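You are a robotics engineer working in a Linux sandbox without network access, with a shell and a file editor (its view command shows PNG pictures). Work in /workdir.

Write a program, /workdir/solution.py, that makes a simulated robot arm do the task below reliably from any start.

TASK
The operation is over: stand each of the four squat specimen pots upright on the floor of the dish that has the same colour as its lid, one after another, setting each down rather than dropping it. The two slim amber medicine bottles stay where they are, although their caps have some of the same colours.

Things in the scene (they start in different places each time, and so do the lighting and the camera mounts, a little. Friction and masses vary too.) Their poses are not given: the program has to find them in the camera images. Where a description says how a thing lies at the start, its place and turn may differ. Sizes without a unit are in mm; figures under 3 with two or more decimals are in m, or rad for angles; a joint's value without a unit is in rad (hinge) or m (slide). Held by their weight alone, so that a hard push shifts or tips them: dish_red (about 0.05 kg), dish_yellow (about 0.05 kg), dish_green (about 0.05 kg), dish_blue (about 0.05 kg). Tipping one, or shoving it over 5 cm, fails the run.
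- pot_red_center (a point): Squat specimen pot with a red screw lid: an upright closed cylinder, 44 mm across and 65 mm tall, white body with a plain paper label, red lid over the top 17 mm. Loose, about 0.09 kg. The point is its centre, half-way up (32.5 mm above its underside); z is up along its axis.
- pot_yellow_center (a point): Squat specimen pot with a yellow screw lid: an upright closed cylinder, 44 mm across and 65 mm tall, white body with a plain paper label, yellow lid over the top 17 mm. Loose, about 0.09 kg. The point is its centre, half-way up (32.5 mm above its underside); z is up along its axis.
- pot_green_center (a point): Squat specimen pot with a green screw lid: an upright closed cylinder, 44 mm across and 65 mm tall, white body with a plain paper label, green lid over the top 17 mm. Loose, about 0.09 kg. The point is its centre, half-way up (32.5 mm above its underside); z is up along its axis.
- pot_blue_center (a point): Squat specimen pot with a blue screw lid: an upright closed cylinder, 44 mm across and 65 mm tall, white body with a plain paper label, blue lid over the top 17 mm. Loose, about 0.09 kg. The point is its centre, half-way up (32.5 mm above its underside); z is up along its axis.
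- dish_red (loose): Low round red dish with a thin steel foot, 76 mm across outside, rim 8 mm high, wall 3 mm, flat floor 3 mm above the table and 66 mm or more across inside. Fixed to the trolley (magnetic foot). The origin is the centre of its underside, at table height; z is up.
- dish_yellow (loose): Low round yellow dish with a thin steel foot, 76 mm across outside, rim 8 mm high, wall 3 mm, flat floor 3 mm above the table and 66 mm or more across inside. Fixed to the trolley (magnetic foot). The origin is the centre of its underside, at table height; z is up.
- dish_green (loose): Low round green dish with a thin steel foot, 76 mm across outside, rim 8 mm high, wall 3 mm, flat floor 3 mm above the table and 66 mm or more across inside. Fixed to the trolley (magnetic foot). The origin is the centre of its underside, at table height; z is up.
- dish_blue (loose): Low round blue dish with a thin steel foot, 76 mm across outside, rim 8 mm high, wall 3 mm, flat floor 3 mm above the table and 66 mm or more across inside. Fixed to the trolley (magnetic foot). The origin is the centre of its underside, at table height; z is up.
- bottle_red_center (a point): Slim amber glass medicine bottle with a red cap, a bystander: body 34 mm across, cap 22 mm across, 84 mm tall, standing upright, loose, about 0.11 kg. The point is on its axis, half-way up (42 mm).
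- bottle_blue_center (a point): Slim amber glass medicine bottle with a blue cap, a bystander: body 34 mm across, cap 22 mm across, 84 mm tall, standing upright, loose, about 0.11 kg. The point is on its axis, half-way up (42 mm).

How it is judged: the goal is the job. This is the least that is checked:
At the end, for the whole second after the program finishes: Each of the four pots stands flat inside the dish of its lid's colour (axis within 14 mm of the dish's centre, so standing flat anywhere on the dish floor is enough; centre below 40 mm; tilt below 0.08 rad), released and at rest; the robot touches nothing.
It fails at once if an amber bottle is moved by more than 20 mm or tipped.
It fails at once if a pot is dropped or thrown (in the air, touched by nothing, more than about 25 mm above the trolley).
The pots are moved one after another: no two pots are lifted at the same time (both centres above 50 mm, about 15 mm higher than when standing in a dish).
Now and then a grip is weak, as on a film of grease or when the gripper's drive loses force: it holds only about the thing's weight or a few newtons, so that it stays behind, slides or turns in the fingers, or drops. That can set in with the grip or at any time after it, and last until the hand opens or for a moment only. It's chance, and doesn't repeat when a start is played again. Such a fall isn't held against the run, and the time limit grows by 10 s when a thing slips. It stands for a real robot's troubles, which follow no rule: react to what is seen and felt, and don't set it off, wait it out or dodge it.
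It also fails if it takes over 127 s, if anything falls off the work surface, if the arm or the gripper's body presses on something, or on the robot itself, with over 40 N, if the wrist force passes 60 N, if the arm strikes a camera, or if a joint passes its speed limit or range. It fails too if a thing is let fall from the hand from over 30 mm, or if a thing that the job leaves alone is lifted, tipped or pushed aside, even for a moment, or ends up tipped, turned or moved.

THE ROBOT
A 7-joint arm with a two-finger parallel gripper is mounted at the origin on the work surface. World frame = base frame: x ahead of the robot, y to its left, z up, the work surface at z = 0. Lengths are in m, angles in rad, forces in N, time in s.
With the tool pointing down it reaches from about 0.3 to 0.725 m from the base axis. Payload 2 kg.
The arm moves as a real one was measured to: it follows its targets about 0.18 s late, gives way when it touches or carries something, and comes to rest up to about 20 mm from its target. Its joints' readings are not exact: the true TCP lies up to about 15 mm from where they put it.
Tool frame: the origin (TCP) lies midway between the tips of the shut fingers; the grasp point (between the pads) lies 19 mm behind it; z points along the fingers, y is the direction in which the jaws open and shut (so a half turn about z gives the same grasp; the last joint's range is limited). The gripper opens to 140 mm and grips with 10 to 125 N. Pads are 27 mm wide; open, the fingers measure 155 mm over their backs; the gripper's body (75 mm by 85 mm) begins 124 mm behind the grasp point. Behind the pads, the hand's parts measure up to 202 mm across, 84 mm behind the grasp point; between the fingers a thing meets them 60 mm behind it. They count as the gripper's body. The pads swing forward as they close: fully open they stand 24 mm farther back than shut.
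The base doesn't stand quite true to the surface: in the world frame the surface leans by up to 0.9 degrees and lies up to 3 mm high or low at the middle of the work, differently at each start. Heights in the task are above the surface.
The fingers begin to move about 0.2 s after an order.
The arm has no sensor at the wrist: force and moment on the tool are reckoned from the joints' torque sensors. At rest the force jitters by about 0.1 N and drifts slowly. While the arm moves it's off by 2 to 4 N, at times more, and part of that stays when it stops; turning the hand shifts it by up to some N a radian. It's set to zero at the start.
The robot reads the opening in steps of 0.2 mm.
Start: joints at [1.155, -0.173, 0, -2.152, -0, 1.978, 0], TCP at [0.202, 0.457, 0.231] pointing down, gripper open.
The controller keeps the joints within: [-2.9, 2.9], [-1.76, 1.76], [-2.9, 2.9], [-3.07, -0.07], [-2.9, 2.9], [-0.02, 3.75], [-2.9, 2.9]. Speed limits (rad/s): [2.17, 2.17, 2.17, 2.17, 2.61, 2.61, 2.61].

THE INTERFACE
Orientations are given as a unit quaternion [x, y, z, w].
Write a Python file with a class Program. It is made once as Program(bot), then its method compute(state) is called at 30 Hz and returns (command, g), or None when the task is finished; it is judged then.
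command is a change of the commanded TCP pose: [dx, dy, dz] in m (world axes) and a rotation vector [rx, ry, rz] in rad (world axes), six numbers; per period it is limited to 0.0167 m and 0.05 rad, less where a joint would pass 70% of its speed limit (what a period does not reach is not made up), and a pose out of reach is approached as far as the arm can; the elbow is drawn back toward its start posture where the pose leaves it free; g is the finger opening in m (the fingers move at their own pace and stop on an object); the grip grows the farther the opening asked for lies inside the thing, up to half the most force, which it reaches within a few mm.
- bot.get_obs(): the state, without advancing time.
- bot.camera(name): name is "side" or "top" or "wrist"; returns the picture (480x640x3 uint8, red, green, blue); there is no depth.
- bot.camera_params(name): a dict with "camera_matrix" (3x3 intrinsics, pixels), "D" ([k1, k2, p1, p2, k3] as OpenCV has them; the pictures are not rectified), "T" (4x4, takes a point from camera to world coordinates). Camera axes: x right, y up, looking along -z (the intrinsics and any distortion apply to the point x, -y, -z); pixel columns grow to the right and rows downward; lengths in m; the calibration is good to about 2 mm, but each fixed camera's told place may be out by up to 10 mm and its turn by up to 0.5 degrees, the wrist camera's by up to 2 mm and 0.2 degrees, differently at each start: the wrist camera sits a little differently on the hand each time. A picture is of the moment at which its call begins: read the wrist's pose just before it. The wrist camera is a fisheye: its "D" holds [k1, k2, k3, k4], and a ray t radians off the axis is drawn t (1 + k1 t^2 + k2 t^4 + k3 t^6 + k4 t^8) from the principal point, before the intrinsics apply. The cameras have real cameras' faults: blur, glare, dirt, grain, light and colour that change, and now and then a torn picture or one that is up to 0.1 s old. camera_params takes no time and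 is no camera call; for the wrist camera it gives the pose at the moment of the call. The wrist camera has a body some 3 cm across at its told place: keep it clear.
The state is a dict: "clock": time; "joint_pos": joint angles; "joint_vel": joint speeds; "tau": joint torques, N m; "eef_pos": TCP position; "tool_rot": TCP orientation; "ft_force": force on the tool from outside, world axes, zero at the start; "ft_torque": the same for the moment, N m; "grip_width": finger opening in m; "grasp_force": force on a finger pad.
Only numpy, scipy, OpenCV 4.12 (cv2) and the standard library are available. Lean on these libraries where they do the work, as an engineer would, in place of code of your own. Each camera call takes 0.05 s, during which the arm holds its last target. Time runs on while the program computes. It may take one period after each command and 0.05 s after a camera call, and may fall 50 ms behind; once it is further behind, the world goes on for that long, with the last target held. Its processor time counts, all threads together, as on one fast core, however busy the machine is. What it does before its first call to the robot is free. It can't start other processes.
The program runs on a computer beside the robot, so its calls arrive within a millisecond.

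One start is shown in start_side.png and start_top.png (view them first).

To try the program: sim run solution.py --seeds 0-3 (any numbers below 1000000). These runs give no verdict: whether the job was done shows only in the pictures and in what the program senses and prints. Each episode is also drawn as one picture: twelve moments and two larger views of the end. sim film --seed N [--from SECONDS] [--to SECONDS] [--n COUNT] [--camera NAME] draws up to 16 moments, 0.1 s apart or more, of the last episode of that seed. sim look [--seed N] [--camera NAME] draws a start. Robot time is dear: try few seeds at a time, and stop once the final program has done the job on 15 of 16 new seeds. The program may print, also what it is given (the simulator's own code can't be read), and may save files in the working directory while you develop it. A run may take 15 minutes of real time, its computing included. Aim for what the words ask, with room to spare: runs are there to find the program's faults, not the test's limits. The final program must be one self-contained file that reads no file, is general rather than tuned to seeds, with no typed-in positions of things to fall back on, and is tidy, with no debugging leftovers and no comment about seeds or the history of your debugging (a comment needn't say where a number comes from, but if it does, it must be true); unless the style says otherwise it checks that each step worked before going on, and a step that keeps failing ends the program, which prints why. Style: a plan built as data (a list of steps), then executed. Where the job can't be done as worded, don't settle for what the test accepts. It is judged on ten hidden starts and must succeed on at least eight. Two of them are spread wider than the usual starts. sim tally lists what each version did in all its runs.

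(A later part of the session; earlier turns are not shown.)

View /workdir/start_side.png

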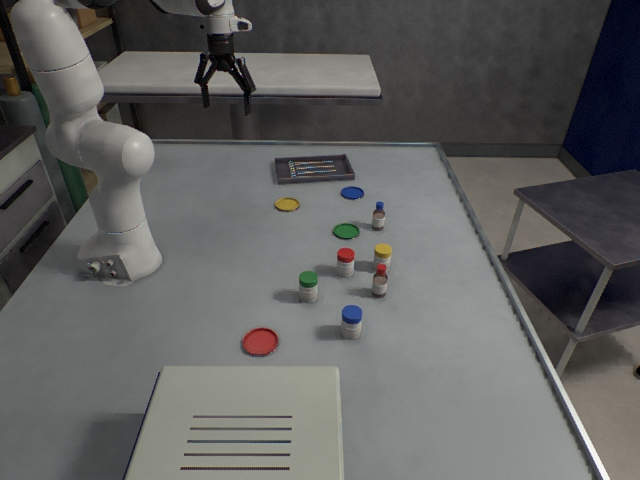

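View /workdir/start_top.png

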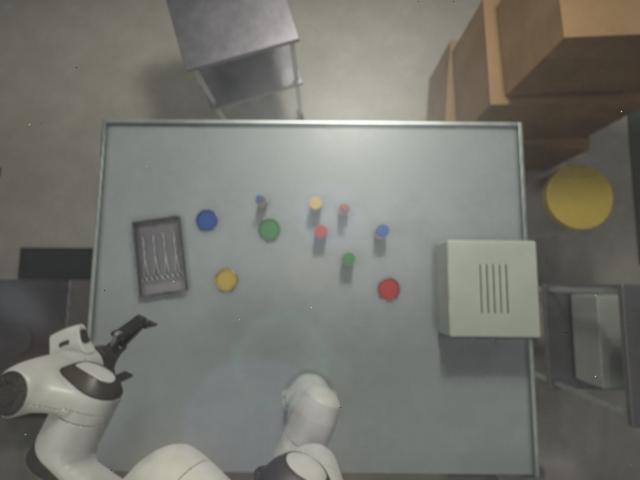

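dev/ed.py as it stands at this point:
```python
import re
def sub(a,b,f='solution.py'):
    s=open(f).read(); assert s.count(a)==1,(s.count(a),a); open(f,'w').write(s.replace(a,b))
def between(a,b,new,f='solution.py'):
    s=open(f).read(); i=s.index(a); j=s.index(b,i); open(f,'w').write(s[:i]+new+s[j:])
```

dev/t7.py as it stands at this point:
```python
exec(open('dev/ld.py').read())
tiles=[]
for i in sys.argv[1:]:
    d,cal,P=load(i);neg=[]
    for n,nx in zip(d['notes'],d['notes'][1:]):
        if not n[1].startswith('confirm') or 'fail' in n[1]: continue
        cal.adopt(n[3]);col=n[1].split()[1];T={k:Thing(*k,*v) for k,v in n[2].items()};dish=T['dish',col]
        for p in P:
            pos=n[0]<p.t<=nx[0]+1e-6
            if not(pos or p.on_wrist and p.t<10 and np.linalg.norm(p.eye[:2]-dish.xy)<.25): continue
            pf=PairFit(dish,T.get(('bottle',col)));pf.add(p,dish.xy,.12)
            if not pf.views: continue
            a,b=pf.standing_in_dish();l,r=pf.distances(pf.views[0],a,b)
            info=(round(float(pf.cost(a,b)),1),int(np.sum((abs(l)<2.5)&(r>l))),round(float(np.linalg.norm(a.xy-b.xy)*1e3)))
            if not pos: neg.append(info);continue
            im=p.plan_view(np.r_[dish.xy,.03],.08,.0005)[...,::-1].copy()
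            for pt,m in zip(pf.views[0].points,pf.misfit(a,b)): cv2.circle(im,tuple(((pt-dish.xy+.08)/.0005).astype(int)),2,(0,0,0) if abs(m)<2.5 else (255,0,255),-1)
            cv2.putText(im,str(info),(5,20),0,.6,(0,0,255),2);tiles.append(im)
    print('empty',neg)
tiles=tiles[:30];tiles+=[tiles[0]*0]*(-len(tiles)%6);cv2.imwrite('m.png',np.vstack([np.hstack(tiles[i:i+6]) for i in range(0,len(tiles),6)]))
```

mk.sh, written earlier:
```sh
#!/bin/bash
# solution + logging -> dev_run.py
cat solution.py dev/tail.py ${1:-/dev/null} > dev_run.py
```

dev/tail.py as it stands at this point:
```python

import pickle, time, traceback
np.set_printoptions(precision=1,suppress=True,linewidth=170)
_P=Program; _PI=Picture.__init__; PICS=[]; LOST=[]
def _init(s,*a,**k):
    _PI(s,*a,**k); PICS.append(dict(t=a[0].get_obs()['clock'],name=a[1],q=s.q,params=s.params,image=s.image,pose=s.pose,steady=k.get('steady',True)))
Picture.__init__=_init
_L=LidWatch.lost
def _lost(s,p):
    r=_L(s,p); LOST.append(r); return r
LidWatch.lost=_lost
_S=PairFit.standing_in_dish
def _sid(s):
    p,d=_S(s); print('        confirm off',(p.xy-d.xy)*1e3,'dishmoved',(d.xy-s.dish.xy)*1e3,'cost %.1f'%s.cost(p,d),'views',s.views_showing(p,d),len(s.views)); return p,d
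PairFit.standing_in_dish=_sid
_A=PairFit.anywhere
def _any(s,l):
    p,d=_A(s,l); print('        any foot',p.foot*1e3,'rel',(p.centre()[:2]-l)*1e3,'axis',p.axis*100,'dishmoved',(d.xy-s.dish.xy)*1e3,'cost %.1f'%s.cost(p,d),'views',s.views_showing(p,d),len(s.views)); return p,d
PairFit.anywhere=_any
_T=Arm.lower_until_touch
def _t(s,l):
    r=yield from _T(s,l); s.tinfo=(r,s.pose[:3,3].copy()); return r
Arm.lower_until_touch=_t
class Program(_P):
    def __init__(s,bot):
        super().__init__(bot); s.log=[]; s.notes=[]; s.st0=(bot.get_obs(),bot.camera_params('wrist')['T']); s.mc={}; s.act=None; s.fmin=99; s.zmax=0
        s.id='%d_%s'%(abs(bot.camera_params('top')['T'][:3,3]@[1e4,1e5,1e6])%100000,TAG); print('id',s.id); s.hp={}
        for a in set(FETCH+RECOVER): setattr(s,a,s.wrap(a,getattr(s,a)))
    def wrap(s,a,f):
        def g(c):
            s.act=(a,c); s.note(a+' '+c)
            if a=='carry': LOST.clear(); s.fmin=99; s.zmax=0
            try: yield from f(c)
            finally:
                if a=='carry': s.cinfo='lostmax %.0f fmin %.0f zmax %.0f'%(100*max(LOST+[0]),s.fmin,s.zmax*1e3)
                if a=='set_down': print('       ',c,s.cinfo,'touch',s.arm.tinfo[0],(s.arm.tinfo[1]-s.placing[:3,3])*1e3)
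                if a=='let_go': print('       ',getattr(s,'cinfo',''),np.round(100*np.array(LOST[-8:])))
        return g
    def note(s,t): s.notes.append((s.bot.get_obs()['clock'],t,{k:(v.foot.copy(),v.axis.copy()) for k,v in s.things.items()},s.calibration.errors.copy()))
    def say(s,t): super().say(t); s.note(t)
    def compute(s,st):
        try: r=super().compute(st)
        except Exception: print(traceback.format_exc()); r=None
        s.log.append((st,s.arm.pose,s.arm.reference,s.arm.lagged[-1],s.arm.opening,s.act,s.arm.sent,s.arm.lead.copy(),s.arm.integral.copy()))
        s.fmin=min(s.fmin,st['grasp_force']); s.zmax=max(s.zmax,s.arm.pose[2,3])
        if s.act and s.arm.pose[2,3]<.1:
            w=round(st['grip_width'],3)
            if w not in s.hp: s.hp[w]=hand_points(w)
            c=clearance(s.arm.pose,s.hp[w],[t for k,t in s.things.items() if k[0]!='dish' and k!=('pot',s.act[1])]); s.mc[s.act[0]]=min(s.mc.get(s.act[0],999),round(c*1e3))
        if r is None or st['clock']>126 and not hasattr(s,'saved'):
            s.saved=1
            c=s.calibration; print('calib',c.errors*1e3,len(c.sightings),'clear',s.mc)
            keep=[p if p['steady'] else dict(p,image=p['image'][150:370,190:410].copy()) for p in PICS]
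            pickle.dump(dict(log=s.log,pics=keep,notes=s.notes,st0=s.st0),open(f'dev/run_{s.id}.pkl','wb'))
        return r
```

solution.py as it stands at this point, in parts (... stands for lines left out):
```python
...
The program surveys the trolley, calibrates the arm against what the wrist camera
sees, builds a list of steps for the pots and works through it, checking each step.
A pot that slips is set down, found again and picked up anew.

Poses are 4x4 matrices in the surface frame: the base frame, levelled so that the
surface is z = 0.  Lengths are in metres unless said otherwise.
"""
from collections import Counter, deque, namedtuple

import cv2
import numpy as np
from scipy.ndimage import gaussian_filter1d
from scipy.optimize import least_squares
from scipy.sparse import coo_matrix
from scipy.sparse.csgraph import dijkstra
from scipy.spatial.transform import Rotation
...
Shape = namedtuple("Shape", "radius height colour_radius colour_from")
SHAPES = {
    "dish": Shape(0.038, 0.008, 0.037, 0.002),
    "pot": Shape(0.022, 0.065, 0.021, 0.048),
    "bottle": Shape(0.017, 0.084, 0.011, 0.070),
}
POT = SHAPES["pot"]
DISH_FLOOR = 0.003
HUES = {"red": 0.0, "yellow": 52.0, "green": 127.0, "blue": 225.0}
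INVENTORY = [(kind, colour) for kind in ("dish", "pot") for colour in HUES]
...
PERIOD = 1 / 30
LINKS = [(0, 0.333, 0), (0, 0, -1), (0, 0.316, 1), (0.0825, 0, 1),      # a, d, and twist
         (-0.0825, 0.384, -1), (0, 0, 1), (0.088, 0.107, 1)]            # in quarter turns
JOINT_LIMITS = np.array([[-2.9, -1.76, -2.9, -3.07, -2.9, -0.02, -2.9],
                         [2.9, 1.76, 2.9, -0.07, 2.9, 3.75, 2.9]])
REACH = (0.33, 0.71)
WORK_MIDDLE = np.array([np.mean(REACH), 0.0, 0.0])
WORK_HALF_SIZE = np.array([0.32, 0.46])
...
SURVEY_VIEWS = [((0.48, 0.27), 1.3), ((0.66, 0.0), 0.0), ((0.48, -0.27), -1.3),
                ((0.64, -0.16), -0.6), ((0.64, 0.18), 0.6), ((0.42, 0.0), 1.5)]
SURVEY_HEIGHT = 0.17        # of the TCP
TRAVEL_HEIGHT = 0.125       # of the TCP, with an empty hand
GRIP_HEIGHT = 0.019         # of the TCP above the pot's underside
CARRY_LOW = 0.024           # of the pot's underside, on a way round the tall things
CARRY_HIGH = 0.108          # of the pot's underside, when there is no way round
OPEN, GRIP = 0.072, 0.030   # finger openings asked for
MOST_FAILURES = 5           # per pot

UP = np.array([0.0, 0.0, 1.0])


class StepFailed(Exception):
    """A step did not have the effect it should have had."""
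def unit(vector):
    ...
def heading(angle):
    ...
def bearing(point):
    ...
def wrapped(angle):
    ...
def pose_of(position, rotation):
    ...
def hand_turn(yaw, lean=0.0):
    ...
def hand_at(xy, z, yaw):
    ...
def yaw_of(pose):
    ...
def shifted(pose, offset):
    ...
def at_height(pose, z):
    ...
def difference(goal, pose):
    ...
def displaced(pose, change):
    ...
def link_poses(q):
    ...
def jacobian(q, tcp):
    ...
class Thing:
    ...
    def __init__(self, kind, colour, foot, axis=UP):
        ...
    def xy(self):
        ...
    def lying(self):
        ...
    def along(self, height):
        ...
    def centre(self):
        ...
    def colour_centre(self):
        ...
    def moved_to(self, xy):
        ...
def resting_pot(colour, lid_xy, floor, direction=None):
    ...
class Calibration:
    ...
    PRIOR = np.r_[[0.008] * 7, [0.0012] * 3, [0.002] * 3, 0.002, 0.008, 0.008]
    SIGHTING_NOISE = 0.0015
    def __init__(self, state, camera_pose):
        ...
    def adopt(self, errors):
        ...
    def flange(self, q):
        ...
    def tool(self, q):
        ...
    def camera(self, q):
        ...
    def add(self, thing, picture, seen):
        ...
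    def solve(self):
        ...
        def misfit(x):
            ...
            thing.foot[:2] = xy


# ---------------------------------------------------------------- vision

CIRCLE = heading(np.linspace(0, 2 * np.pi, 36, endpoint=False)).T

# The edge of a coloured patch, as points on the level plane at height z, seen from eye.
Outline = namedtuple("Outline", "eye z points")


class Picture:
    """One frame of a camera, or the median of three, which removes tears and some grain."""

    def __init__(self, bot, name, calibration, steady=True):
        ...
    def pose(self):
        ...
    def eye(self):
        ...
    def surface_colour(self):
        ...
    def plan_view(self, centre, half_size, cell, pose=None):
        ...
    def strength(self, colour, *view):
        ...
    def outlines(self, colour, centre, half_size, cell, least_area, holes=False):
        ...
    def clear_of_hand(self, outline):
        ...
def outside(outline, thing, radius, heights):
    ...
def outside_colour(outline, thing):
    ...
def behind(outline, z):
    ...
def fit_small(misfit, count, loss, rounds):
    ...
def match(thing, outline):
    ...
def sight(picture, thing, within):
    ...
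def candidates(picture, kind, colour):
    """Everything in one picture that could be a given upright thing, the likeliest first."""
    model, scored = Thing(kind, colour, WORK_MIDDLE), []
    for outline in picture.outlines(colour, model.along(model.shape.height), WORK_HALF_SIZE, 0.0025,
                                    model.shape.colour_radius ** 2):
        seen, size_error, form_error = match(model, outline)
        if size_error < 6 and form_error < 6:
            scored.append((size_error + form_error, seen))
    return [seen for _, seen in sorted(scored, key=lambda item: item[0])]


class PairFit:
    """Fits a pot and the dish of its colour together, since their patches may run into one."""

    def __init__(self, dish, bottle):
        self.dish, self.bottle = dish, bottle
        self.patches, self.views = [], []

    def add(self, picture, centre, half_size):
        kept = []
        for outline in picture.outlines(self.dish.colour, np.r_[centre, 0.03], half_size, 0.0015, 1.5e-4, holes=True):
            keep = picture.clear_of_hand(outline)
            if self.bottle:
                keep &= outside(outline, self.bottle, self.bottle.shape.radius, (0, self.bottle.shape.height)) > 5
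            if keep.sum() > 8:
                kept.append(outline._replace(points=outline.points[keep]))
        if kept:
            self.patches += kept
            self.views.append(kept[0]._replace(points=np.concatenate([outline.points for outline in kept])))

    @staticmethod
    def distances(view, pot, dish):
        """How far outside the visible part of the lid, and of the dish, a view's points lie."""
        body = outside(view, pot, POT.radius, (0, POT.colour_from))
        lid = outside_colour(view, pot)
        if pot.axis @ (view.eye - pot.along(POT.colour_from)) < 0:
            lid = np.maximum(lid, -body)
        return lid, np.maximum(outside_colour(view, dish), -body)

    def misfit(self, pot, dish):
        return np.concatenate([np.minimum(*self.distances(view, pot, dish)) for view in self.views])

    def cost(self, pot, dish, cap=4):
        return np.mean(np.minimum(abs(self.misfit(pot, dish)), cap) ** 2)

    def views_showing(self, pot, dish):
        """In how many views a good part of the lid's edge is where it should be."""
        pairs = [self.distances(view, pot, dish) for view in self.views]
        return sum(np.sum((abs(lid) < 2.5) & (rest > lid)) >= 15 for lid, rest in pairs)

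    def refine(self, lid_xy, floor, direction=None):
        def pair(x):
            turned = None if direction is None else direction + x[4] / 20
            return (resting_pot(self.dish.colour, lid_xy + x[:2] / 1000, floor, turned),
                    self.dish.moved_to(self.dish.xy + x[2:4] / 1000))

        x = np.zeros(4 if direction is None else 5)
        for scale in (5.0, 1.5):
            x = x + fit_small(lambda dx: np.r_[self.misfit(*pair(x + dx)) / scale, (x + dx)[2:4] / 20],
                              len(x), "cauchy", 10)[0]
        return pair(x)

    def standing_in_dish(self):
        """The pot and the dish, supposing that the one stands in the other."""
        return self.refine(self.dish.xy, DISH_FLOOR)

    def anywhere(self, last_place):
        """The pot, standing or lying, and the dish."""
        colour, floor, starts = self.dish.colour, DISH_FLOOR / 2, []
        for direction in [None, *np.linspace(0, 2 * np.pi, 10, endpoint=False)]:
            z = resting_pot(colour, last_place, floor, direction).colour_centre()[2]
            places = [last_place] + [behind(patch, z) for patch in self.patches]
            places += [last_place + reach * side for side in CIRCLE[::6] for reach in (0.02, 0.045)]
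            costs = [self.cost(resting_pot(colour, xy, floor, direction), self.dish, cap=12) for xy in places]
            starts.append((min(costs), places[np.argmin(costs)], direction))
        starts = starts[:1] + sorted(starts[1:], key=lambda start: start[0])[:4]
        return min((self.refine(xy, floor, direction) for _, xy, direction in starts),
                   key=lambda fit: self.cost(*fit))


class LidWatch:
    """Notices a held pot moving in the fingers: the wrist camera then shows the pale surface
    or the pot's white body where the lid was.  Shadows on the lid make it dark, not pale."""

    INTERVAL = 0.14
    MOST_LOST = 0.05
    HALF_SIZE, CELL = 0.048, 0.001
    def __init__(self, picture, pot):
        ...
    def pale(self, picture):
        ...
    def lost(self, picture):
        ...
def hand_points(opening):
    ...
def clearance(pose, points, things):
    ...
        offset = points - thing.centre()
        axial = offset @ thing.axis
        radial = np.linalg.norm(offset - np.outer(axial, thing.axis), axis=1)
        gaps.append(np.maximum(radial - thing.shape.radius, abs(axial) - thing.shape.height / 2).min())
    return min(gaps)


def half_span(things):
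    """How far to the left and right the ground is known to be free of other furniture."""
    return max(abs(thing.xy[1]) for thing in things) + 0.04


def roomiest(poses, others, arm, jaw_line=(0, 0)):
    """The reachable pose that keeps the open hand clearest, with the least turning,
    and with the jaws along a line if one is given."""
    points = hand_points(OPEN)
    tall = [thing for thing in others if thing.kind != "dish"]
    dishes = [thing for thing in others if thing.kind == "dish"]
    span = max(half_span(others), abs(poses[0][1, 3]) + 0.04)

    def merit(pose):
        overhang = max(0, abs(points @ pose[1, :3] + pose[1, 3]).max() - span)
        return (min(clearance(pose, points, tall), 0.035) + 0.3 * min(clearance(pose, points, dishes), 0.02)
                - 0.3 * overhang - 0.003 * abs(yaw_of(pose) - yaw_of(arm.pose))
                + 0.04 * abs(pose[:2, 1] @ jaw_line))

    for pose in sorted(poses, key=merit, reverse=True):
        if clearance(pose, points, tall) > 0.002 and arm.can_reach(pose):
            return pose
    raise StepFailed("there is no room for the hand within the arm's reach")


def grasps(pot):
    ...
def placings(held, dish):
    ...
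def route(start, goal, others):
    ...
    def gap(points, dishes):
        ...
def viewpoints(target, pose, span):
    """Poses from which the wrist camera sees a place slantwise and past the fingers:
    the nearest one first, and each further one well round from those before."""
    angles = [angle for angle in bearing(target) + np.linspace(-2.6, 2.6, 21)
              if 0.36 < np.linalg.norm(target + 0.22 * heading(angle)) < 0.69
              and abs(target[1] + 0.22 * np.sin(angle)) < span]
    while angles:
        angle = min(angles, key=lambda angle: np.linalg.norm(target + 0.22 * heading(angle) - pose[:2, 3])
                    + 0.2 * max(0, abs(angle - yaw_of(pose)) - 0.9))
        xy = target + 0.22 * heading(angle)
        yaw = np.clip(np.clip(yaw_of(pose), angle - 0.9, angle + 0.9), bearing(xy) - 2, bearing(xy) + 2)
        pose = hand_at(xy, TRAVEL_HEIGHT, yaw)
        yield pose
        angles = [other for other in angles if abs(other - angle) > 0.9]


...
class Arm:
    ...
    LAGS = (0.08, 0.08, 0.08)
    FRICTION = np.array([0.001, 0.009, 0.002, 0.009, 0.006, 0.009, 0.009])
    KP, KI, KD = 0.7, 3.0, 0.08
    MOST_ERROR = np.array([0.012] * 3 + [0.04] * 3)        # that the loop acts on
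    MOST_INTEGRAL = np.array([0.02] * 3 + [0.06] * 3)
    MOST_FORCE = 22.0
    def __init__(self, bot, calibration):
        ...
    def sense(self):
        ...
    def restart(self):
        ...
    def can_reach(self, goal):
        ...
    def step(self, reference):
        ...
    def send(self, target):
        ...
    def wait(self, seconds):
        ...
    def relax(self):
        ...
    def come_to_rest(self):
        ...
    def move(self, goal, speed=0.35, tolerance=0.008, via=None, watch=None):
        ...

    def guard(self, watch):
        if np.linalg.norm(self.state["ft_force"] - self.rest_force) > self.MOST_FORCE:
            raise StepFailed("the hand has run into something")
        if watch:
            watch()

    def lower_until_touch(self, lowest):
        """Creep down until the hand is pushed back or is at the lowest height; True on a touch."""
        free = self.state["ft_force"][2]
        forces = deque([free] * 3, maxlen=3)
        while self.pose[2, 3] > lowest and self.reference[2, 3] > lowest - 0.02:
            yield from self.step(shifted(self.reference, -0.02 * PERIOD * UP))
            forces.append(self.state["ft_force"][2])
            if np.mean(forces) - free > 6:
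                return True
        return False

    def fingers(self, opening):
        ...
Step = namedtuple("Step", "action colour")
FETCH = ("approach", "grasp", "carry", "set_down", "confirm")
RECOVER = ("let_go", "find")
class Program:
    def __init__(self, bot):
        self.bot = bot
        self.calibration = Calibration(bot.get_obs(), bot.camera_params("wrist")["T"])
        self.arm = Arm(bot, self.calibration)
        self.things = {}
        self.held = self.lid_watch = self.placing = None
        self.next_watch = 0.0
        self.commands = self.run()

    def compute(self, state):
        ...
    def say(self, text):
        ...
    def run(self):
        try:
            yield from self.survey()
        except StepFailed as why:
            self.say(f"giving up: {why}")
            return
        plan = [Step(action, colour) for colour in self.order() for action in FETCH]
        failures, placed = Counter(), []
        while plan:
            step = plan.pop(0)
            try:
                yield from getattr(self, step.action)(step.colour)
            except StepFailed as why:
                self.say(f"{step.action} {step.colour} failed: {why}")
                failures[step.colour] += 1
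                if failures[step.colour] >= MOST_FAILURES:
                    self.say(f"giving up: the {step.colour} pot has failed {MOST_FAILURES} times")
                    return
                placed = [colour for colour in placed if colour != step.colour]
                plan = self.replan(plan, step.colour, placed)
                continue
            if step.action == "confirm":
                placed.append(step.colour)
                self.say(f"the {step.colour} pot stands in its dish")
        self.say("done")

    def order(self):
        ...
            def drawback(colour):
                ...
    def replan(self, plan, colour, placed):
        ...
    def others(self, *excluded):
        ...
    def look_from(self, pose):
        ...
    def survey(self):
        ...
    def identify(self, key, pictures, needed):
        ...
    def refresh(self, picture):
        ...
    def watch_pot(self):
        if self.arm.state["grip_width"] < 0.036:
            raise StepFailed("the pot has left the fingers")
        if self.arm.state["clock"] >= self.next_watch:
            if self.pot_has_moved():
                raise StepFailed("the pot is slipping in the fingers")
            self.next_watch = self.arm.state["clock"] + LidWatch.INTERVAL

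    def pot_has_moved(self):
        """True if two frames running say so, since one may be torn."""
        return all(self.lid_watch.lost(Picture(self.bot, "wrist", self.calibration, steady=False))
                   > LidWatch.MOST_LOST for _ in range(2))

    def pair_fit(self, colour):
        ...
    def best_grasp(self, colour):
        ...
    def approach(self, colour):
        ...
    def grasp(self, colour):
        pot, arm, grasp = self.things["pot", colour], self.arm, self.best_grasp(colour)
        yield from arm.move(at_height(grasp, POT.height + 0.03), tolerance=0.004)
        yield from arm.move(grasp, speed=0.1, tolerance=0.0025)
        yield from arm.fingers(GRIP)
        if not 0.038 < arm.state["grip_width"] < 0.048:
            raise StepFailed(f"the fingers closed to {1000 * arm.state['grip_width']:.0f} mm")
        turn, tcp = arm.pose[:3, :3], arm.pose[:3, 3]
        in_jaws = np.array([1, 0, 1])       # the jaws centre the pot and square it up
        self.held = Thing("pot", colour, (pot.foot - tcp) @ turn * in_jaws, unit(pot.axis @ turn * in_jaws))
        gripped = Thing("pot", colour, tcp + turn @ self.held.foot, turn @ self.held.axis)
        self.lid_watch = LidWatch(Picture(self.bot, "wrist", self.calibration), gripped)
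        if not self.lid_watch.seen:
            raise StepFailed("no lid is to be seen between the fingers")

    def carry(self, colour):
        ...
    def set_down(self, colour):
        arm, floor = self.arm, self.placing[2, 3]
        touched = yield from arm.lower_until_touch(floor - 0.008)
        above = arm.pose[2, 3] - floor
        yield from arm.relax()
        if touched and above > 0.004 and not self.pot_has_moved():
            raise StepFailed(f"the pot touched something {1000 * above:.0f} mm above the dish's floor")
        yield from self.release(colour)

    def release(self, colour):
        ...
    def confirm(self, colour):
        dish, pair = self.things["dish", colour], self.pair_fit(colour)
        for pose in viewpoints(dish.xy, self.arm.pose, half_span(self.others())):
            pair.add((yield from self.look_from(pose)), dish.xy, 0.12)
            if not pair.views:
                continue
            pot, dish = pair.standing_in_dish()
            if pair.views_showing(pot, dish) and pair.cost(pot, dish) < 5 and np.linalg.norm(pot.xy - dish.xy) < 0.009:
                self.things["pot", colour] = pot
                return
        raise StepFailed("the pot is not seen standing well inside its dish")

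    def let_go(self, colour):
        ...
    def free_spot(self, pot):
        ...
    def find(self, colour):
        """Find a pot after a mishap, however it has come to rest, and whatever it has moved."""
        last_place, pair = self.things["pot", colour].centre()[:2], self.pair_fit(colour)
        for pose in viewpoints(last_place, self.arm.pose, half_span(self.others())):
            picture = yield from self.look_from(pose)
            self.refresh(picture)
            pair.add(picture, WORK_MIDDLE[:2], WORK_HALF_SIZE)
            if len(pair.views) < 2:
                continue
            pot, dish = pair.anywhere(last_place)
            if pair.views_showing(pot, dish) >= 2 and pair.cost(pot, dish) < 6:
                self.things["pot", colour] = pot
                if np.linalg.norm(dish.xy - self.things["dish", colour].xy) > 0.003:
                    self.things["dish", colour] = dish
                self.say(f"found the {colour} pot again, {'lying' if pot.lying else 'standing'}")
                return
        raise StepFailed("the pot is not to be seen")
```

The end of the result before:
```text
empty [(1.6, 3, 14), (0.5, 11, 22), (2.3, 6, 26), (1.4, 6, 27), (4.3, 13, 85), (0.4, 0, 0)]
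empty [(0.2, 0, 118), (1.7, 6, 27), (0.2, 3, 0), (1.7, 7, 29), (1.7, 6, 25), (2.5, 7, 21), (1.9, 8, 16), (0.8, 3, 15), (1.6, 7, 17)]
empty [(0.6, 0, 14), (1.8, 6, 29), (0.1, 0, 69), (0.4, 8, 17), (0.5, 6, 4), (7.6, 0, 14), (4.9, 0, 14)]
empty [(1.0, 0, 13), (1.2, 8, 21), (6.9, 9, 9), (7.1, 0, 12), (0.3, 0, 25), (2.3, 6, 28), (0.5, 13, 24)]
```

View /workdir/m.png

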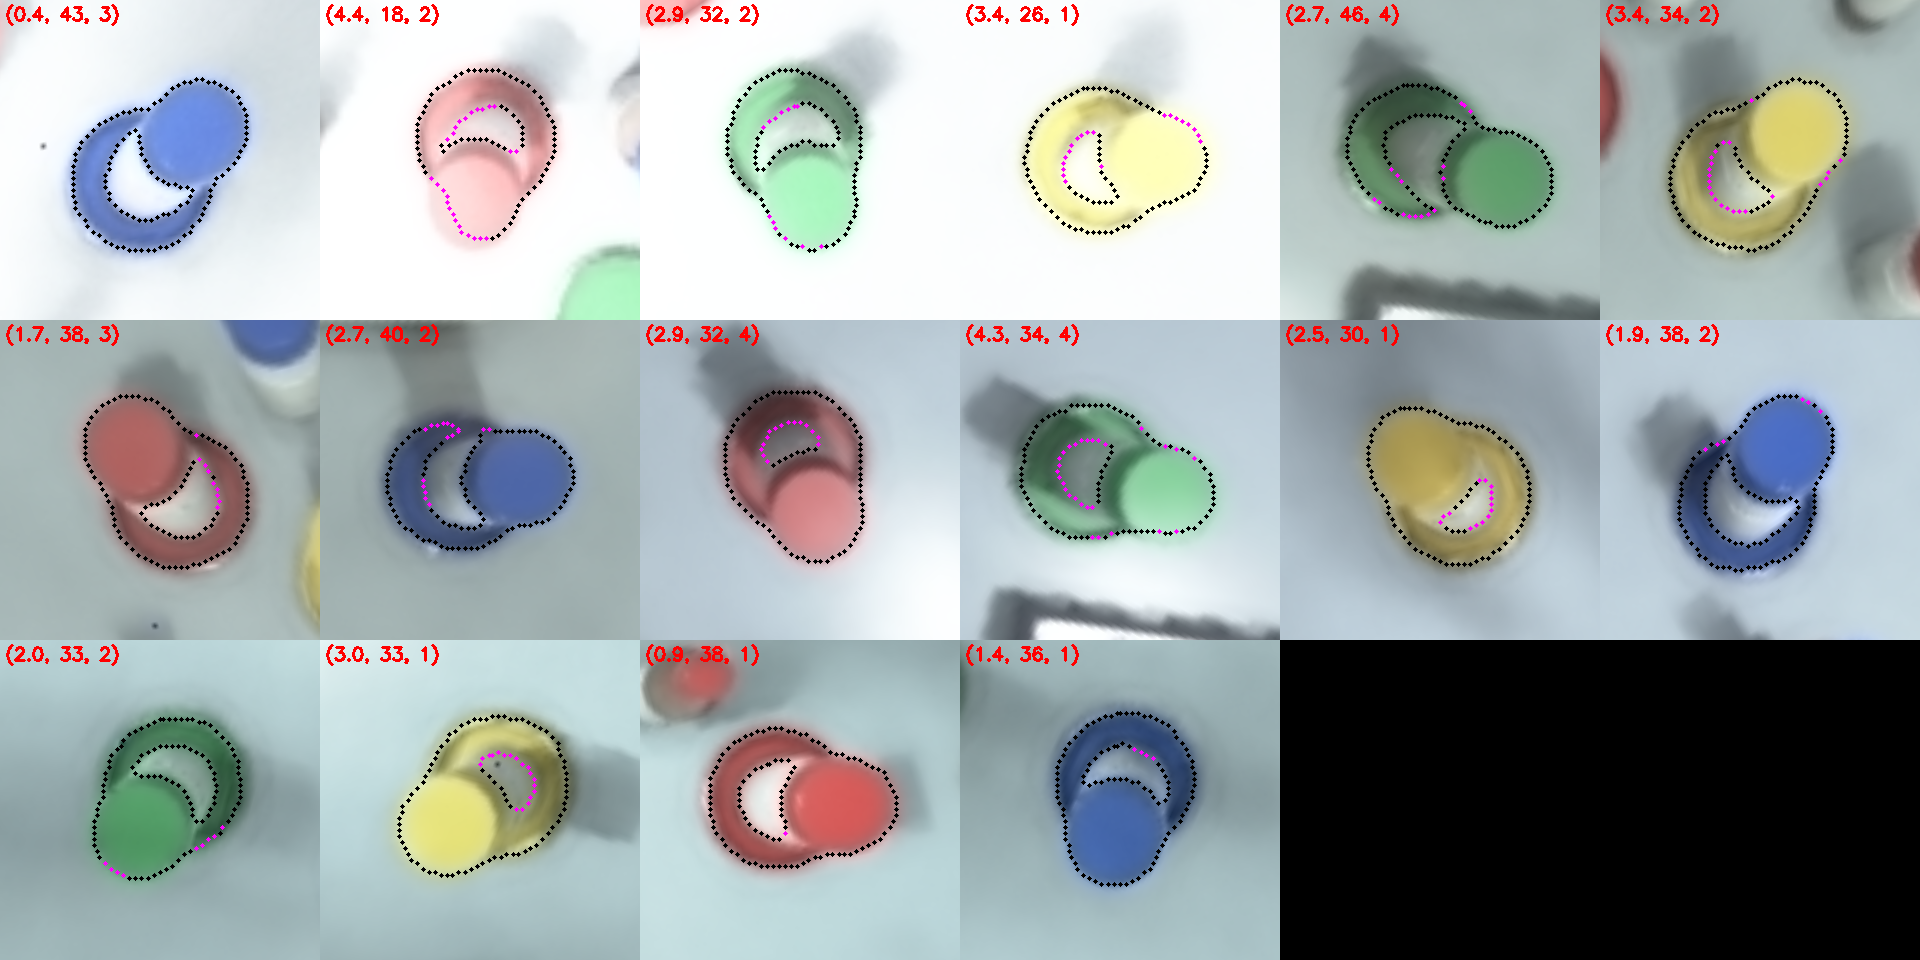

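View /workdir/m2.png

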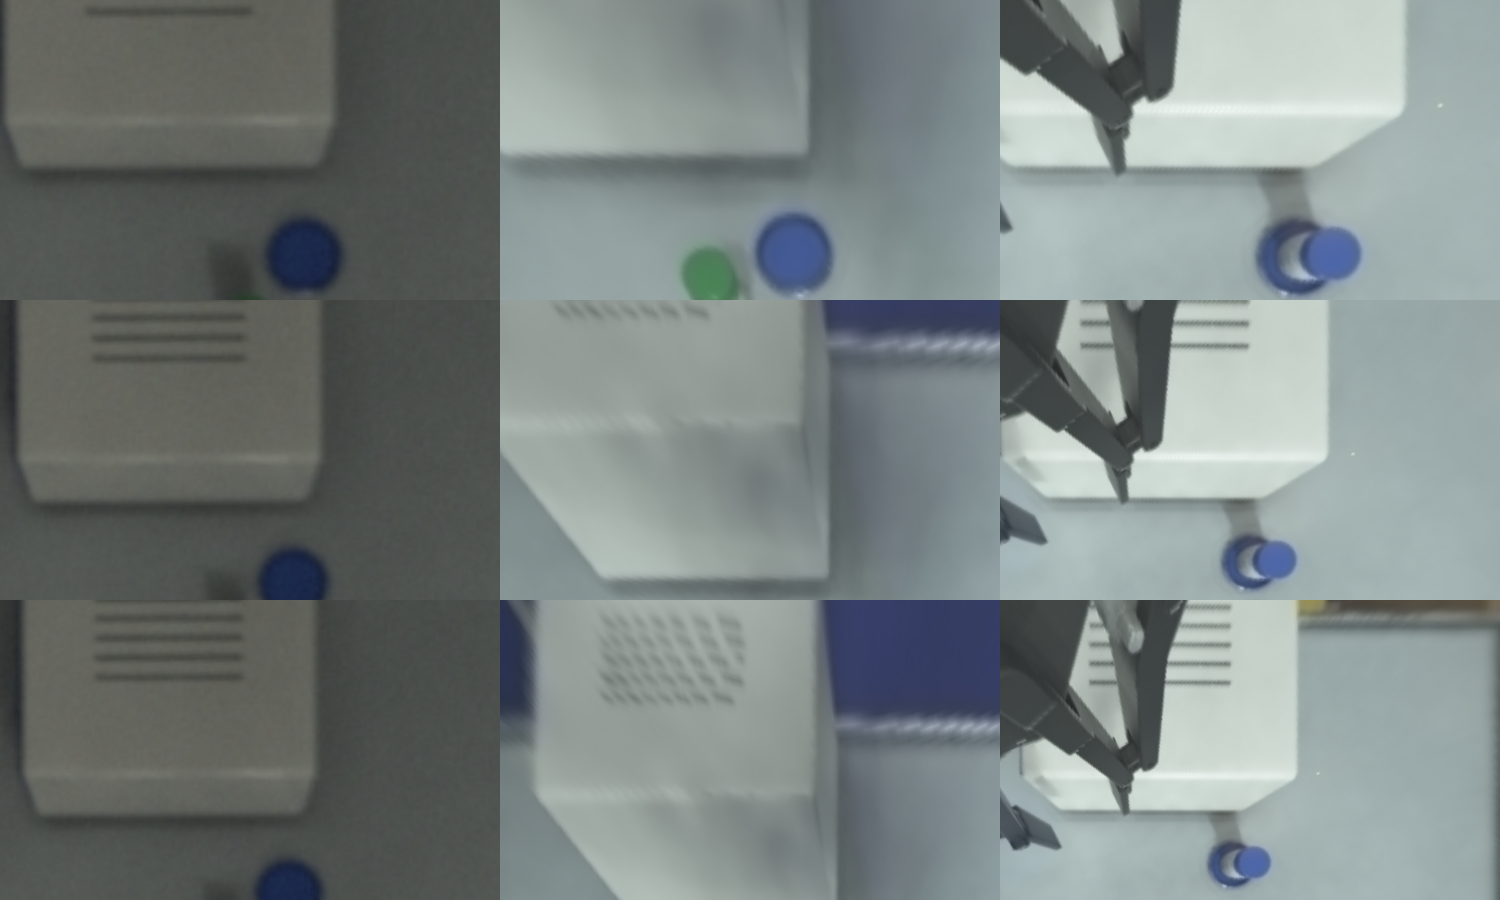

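```bash
cd /workdir; cat > dev/e4.py <<'E'
from ed import *
sub('''        body = outside(view, pot, POT.radius, (0, POT.colour_from))''','''        body = outside(view, pot, POT.radius - COLOUR_BLEED, (0, POT.colour_from))''')
sub('''# The edge of a coloured patch''','''COLOUR_BLEED = 0.0025       # how far a dish's colour seems to run into the white of a pot

# The edge of a coloured patch''')
between('def half_span','def roomiest','''def half_span(things):
    """How far to the left and right the things stand; beyond them there may be furniture."""
    return max(abs(thing.xy[1]) for thing in things)


''')
sub('abs(poses[0][1, 3]) + 0.04)','abs(poses[0][1, 3]))')
sub('''        overhang = max(0, abs(points @ pose[1, :3] + pose[1, 3]).max() - span)
''','''        overhang = abs(points @ pose[1, :3] + pose[1, 3]).max() - span
''')
sub('''                - 0.3 * overhang - 0.003 * abs(yaw_of(pose) - yaw_of(arm.pose))
                + 0.04 * abs(pose[:2, 1] @ jaw_line))''','''                - 0.3 * max(0, overhang - 0.04) - 2 * max(0, overhang - 0.065)
                - 0.003 * abs(yaw_of(pose) - yaw_of(arm.pose)) + 0.04 * abs(pose[:2, 1] @ jaw_line))''')
between('    angles = [angle for angle in bearing(target)','# ------','''    places = [(angle, target + away * heading(angle))
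              for angle in bearing(target) + np.linspace(-3, 3, 31) for away in (0.21, 0.25)]
    places = [(angle, xy) for angle, xy in places
              if 0.35 < np.linalg.norm(xy) < 0.7 and abs(xy[1]) < max(span - 0.04, 0.27)]
    while places:
        angle, xy = min(places, key=lambda place: np.linalg.norm(place[1] - pose[:2, 3])
                        + 0.2 * max(0, abs(place[0] - yaw_of(pose)) - 1.1))
        yaw = np.clip(np.clip(yaw_of(pose), angle - 1.1, angle + 1.1), bearing(xy) - 2.1, bearing(xy) + 2.1)
        pose = hand_at(xy, TRAVEL_HEIGHT, yaw)
        yield pose
        places = [place for place in places if abs(wrapped(place[0] - angle)) > 0.7]


''')
sub('''    MOST_LOST = 0.05
''','''    MOST_LOST = {"firm": 0.10, "weak": 0.045}      # by how the grip has felt
''')
sub('''        self.held = self.lid_watch = self.placing = None
''','''        self.held = self.lid_watch = self.grip = self.placing = None
''')
sub('''        if self.arm.state["clock"] >= self.next_watch:
''','''        self.feel_grip()
        if self.arm.state["clock"] >= self.next_watch:
''')
sub('''    def pot_has_moved(self):''','''    def feel_grip(self):
        if self.arm.state["grasp_force"] < FIRM_GRIP:
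            self.grip = "weak"

    def pot_has_moved(self):''')
sub('> LidWatch.MOST_LOST for','> LidWatch.MOST_LOST[self.grip] for')
sub('''        if not self.lid_watch.seen:''','''        self.grip = "firm"
        if not self.lid_watch.seen:''')
sub('''MOST_FAILURES = 5 ''','''FIRM_GRIP = 40.0            # N on a pad
MOST_FAILURES = 5 ''')
sub('''    def lower_until_touch(self, lowest):''','''    def lower_until_touch(self, lowest, watch=None):''')
sub('''            forces.append(self.state["ft_force"][2])
''','''            forces.append(self.state["ft_force"][2])
            if watch:
                watch()
''')
sub('lower_until_touch(floor - 0.008)','lower_until_touch(floor - 0.008, self.feel_grip)')
sub('if touched and above > 0.004 and not self.pot_has_moved():','if touched and above > 0.004 and self.grip == "firm" and not self.pot_has_moved():')
sub('pair.cost(pot, dish) < 5 and','pair.cost(pot, dish) < 6.5 and')
sub('pair.cost(pot, dish) < 6:','pair.cost(pot, dish) < 7:')
sub('''has failed {MOST_FAILURES} times")
''','''has failed {MOST_FAILURES} times")
                    with suppress(StepFailed):
                        yield from self.let_go(step.colour)
''')
sub('import Counter, deque, namedtuple\n','import Counter, deque, namedtuple\nfrom contextlib import suppress\n')
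E
PYTHONPATH=dev python3 dev/e4.py; sed -i 's/def _t(s,l):/def _t(s,l,*a):/; s/_T(s,l);/_T(s,l,*a);/' dev/tail.py; python3 dev/t7.py 93494_0625 20070_0625 15741_0625 15721_0625
python3 - <<'E'
from solution import *
for y in np.arange(0,.41,.08): print([len(list(viewpoints(np.array([x,y]),hand_at((x,y),.1,0),max(y,.2)))) if .3<np.hypot(x,y)<.75 else '-' for x in np.arange(.3,.76,.05)])
E
cat > dev/x3.py <<'E'
_G=_P.grasp
def _g(s,c):
    if getattr(s,'laid',0)>=NLAY or c in getattr(s,'lc',[]): yield from _G(s,c); return
    s.laid=getattr(s,'laid',0)+1; s.lc=getattr(s,'lc',[])+[c]
    a=s.arm; pot=s.things['pot',c]; oth=s.others(pot); rng=np.random.default_rng(int(s.id.split('_')[0])+s.laid)
    g=roomiest([pose_of(pot.along(.027),hand_turn(bearing(pot.xy)+t,l)) for t in np.linspace(-1.6,1.6,13) for l in(.78,-.78)],oth,a)
    yield from a.move(at_height(g,.125)); yield from a.move(g,.1,.003); yield from a.fingers(GRIP)
    ax=UP@a.pose[:3,:3]; lean=np.arctan2(ax[0],-ax[2])
    while True:
        xy=rng.uniform([.36,-.25],[.62,.25]); yaw=bearing(xy)+rng.uniform(-1.6,1.6)
        p=pose_of(np.r_[xy,.018],hand_turn(yaw,-lean))
        if min(np.linalg.norm(xy-t.xy) for t in oth)>.09 and clearance(p,hand_points(OPEN),oth)>.02 and a.can_reach(p): break
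    yield from a.move(at_height(a.reference,.14),.2); yield from a.move(at_height(p,.14)); yield from a.move(at_height(p,.03),.15,.003)
    yield from a.lower_until_touch(.012); yield from a.relax(); yield from a.fingers(OPEN)
    print('laid at',xy*1e3,'axis',a.pose[:3,:3]@ax*100)
    s.things['pot',c]=pot.moved_to(xy+.015)
    yield from a.move(at_height(a.reference,.125),.2); yield from a.move(hand_at(xy,.125,yaw))
    raise StepFailed('laid down on purpose')
_P.grasp=_g; NLAY=1
E
dev/mk.sh dev/x3.py; time sim run dev_run.py --seeds 5-6
```

```text
empty [(1.5, 0, 15), (0.4, 9, 22), (2.4, 0, 56), (1.2, 0, 56), (4.4, 14, 87), (0.4, 0, 0)]
empty [(0.2, 0, 118), (1.3, 6, 27), (0.2, 3, 0), (1.4, 7, 30), (1.3, 6, 25), (2.2, 7, 21), (1.3, 5, 17), (0.8, 0, 17), (0.8, 4, 18)]
empty [(0.9, 0, 17), (1.4, 6, 29), (0.1, 0, 69), (0.2, 4, 18), (0.5, 6, 4), (7.6, 0, 16), (4.9, 0, 17)]
empty [(1.1, 0, 16), (0.7, 0, 16), (6.9, 0, 18), (7.1, 0, 18), (0.3, 0, 25), (1.9, 6, 28), (0.6, 0, 17)]
['-', 5, 5, 6, 5, 6, 5, 4, 4, 3]
[4, 5, 4, 5, 5, 4, 4, 4, 4, '-']
[2, 3, 3, 5, 4, 4, 4, 3, 3, '-']
[2, 2, 3, 3, 3, 3, 3, 3, 2, '-']
[2, 2, 2, 3, 3, 3, 2, 2, '-', '-']
[2, 3, 3, 3, 3, 3, 2, '-', '-', '-']
seed 5: stopped at 127.01 s: out of time (127.01 s, 1.88 s of it while the program computed)
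  peaks (forces smoothed over 0.04 s; joint_speed as a share of its limit): {'wrist_N': 9.46, 'joint_speed': 0.69}
  printed:
    id 133_0632
    laid at [370.1 -85.8] axis [-82.3 -56.7   3.3]
     32.9 s  grasp red failed: laid down on purpose
             []
            any foot [417.9 -68.4  23.5] rel [  7.8 -18.4] axis [-77.  -63.9   0. ] dishmoved [ 0.6 -0.1] cost 1.0 views 2 2
     38.0 s  found the red pot again, lying
            red lostmax 3 fmin 62 zmax 136 touch True [1.1 1.3 5.2]
     55.8 s  set_down red failed: the pot touched something 5 mm above the dish's floor
            lostmax 3 fmin 62 zmax 136 [0. 0. 0. 0. 0. 0. 0. 0.]
            any foot [ 708.9 -118.5    1.5] rel [ 0.6 -6.5] axis [  0.   0. 100.] dishmoved [ 2.4 17.1] cost 3.0 views 2 2
     62.8 s  found the red pot again, standing
            red lostmax 0 fmin 62 zmax 45 touch True [ 0.2  3.8 -1.7]
            confirm off [-2.1  9.9] dishmoved [ 2.5 12.6] cost 1.9 views 1 1
            confirm off [-2.5 10.5] dishmoved [ 2.7 11.8] cost 3.0 views 2 2
            confirm off [-2.3 10.6] dishmoved [ 2.3 11.3] cost 2.8 views 3 3
            confirm off [-2.5 10.3] dishmoved [ 2.5 11.2] cost 2.6 views 4 4
     89.9 s  confirm red failed: the pot is not seen standing well inside its dish
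            lostmax 0 fmin 62 zmax 45 [0. 0. 0. 0. 0. 0. 0. 0.]
            any foot [ 705.1 -109.7    1.5] rel [-2.4 -9.7] axis [  0.   0. 100.] dishmoved [ 2.3 10.9] cost 3.2 views 2 2
     94.3 s  found the red pot again, standing
            red lostmax 0 fmin 62 zmax 44 touch True [ 1.5  3.3 -1.5]
            confirm off [1.4 9.2] dishmoved [ 2.  11.3] cost 1.0 views 1 1
            confirm off [1.2 9.3] dishmoved [ 2.4 11.6] cost 2.2 views 2 2
            confirm off [1.3 9.1] dishmoved [ 2.2 12.5] cost 3.7 views 3 3
            confirm off [1.1 9. ] dishmoved [ 2.3 12.6] cost 3.9 views 4 4
    117.7 s  confirm red failed: the pot is not seen standing well inside its dish
            lostmax 0 fmin 62 zmax 44 [0. 0. 0. 0. 0. 0. 0. 0.]
            any foot [710.5 -96.7   1.5] rel [-0.4 -8.4] axis [  0.   0. 100.] dishmoved [ 2.  13.9] cost 4.4 views 2 2
    121.8 s  found the red pot again, standing
    calib [ -0.1   4.8   1.6  -7.6  16.9  -6.7 -22.9   0.2  -1.6  -0.7  -0.6   0.9   0.8   0.4 -15.5  -7.9] 77 clear {'grasp': 9, 'carry': 23, 'set_down': 18, 'let_go': -1}
seed 6: ran (110.21 s, 1.32 s of it while the program computed)
  peaks (forces smoothed over 0.04 s; joint_speed as a share of its limit): {'wrist_N': 7.53, 'joint_speed': 0.53}
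  printed:
    id 8732_0632
    laid at [377.7  32.3] axis [ 81.4 -58.1   1.3]
     25.1 s  grasp blue failed: laid down on purpose
             []
            any foot [352.   48.3  23.5] rel [-12.5 -15.3] axis [ 86.5 -50.1   0. ] dishmoved [0.8 0.1] cost 1.9 views 2 2
     29.9 s  found the blue pot again, lying
     40.0 s  carry blue failed: the pot is slipping in the fingers
            lostmax 16 fmin 60 zmax 135 [ 0.  1.  5.  3.  6.  8. 11. 16.]
            any foot [379.6 -67.2   1.5] rel [-5. 11.] axis [  0.   0. 100.] dishmoved [0.4 0. ] cost 4.3 views 2 2
     49.0 s  found the blue pot again, standing
            blue lostmax 0 fmin 62 zmax 48 touch True [-0.2 -0.7  0.9]
            confirm off [ 2.9 -0. ] dishmoved [-2.3  1.1] cost 1.5 views 1 1
     61.6 s  the blue pot stands in its dish
            yellow lostmax 0 fmin 62 zmax 48 touch True [0.2 0.2 0.5]
            confirm off [1.8 0.2] dishmoved [-0.3  0. ] cost 2.3 views 1 1
     75.4 s  the yellow pot stands in its dish
            green lostmax 0 fmin 62 zmax 49 touch True [-0.3  0.7 -0.3]
            confirm off [-0.7  0.7] dishmoved [0.8 0.2] cost 1.1 views 1 1
     91.6 s  the green pot stands in its dish
            red lostmax 0 fmin 62 zmax 47 touch True [-0.6 -0.5 -0.1]
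            confirm off [1.8 2.7] dishmoved [-0.6 -3.4] cost 4.3 views 1 1
    108.6 s  the red pot stands in its dish
    108.6 s  done
    calib [  0.1   4.7   1.3 -12.   16.2   1.1 -21.3  -0.6  -0.3  -0.7   0.9  -3.    0.   -2.   -6.1  -5.2] 74 clear {'grasp': 50, 'carry': 33, 'let_go': 133, 'set_down': 33}
seed 5 drawn, picture: /workdir/pics/film_14_5.png
seed 6 drawn, picture: /workdir/pics/film_14_6.png
2 run

real	4m28.310s
user	0m0.038s
sys	0m0.008s
```

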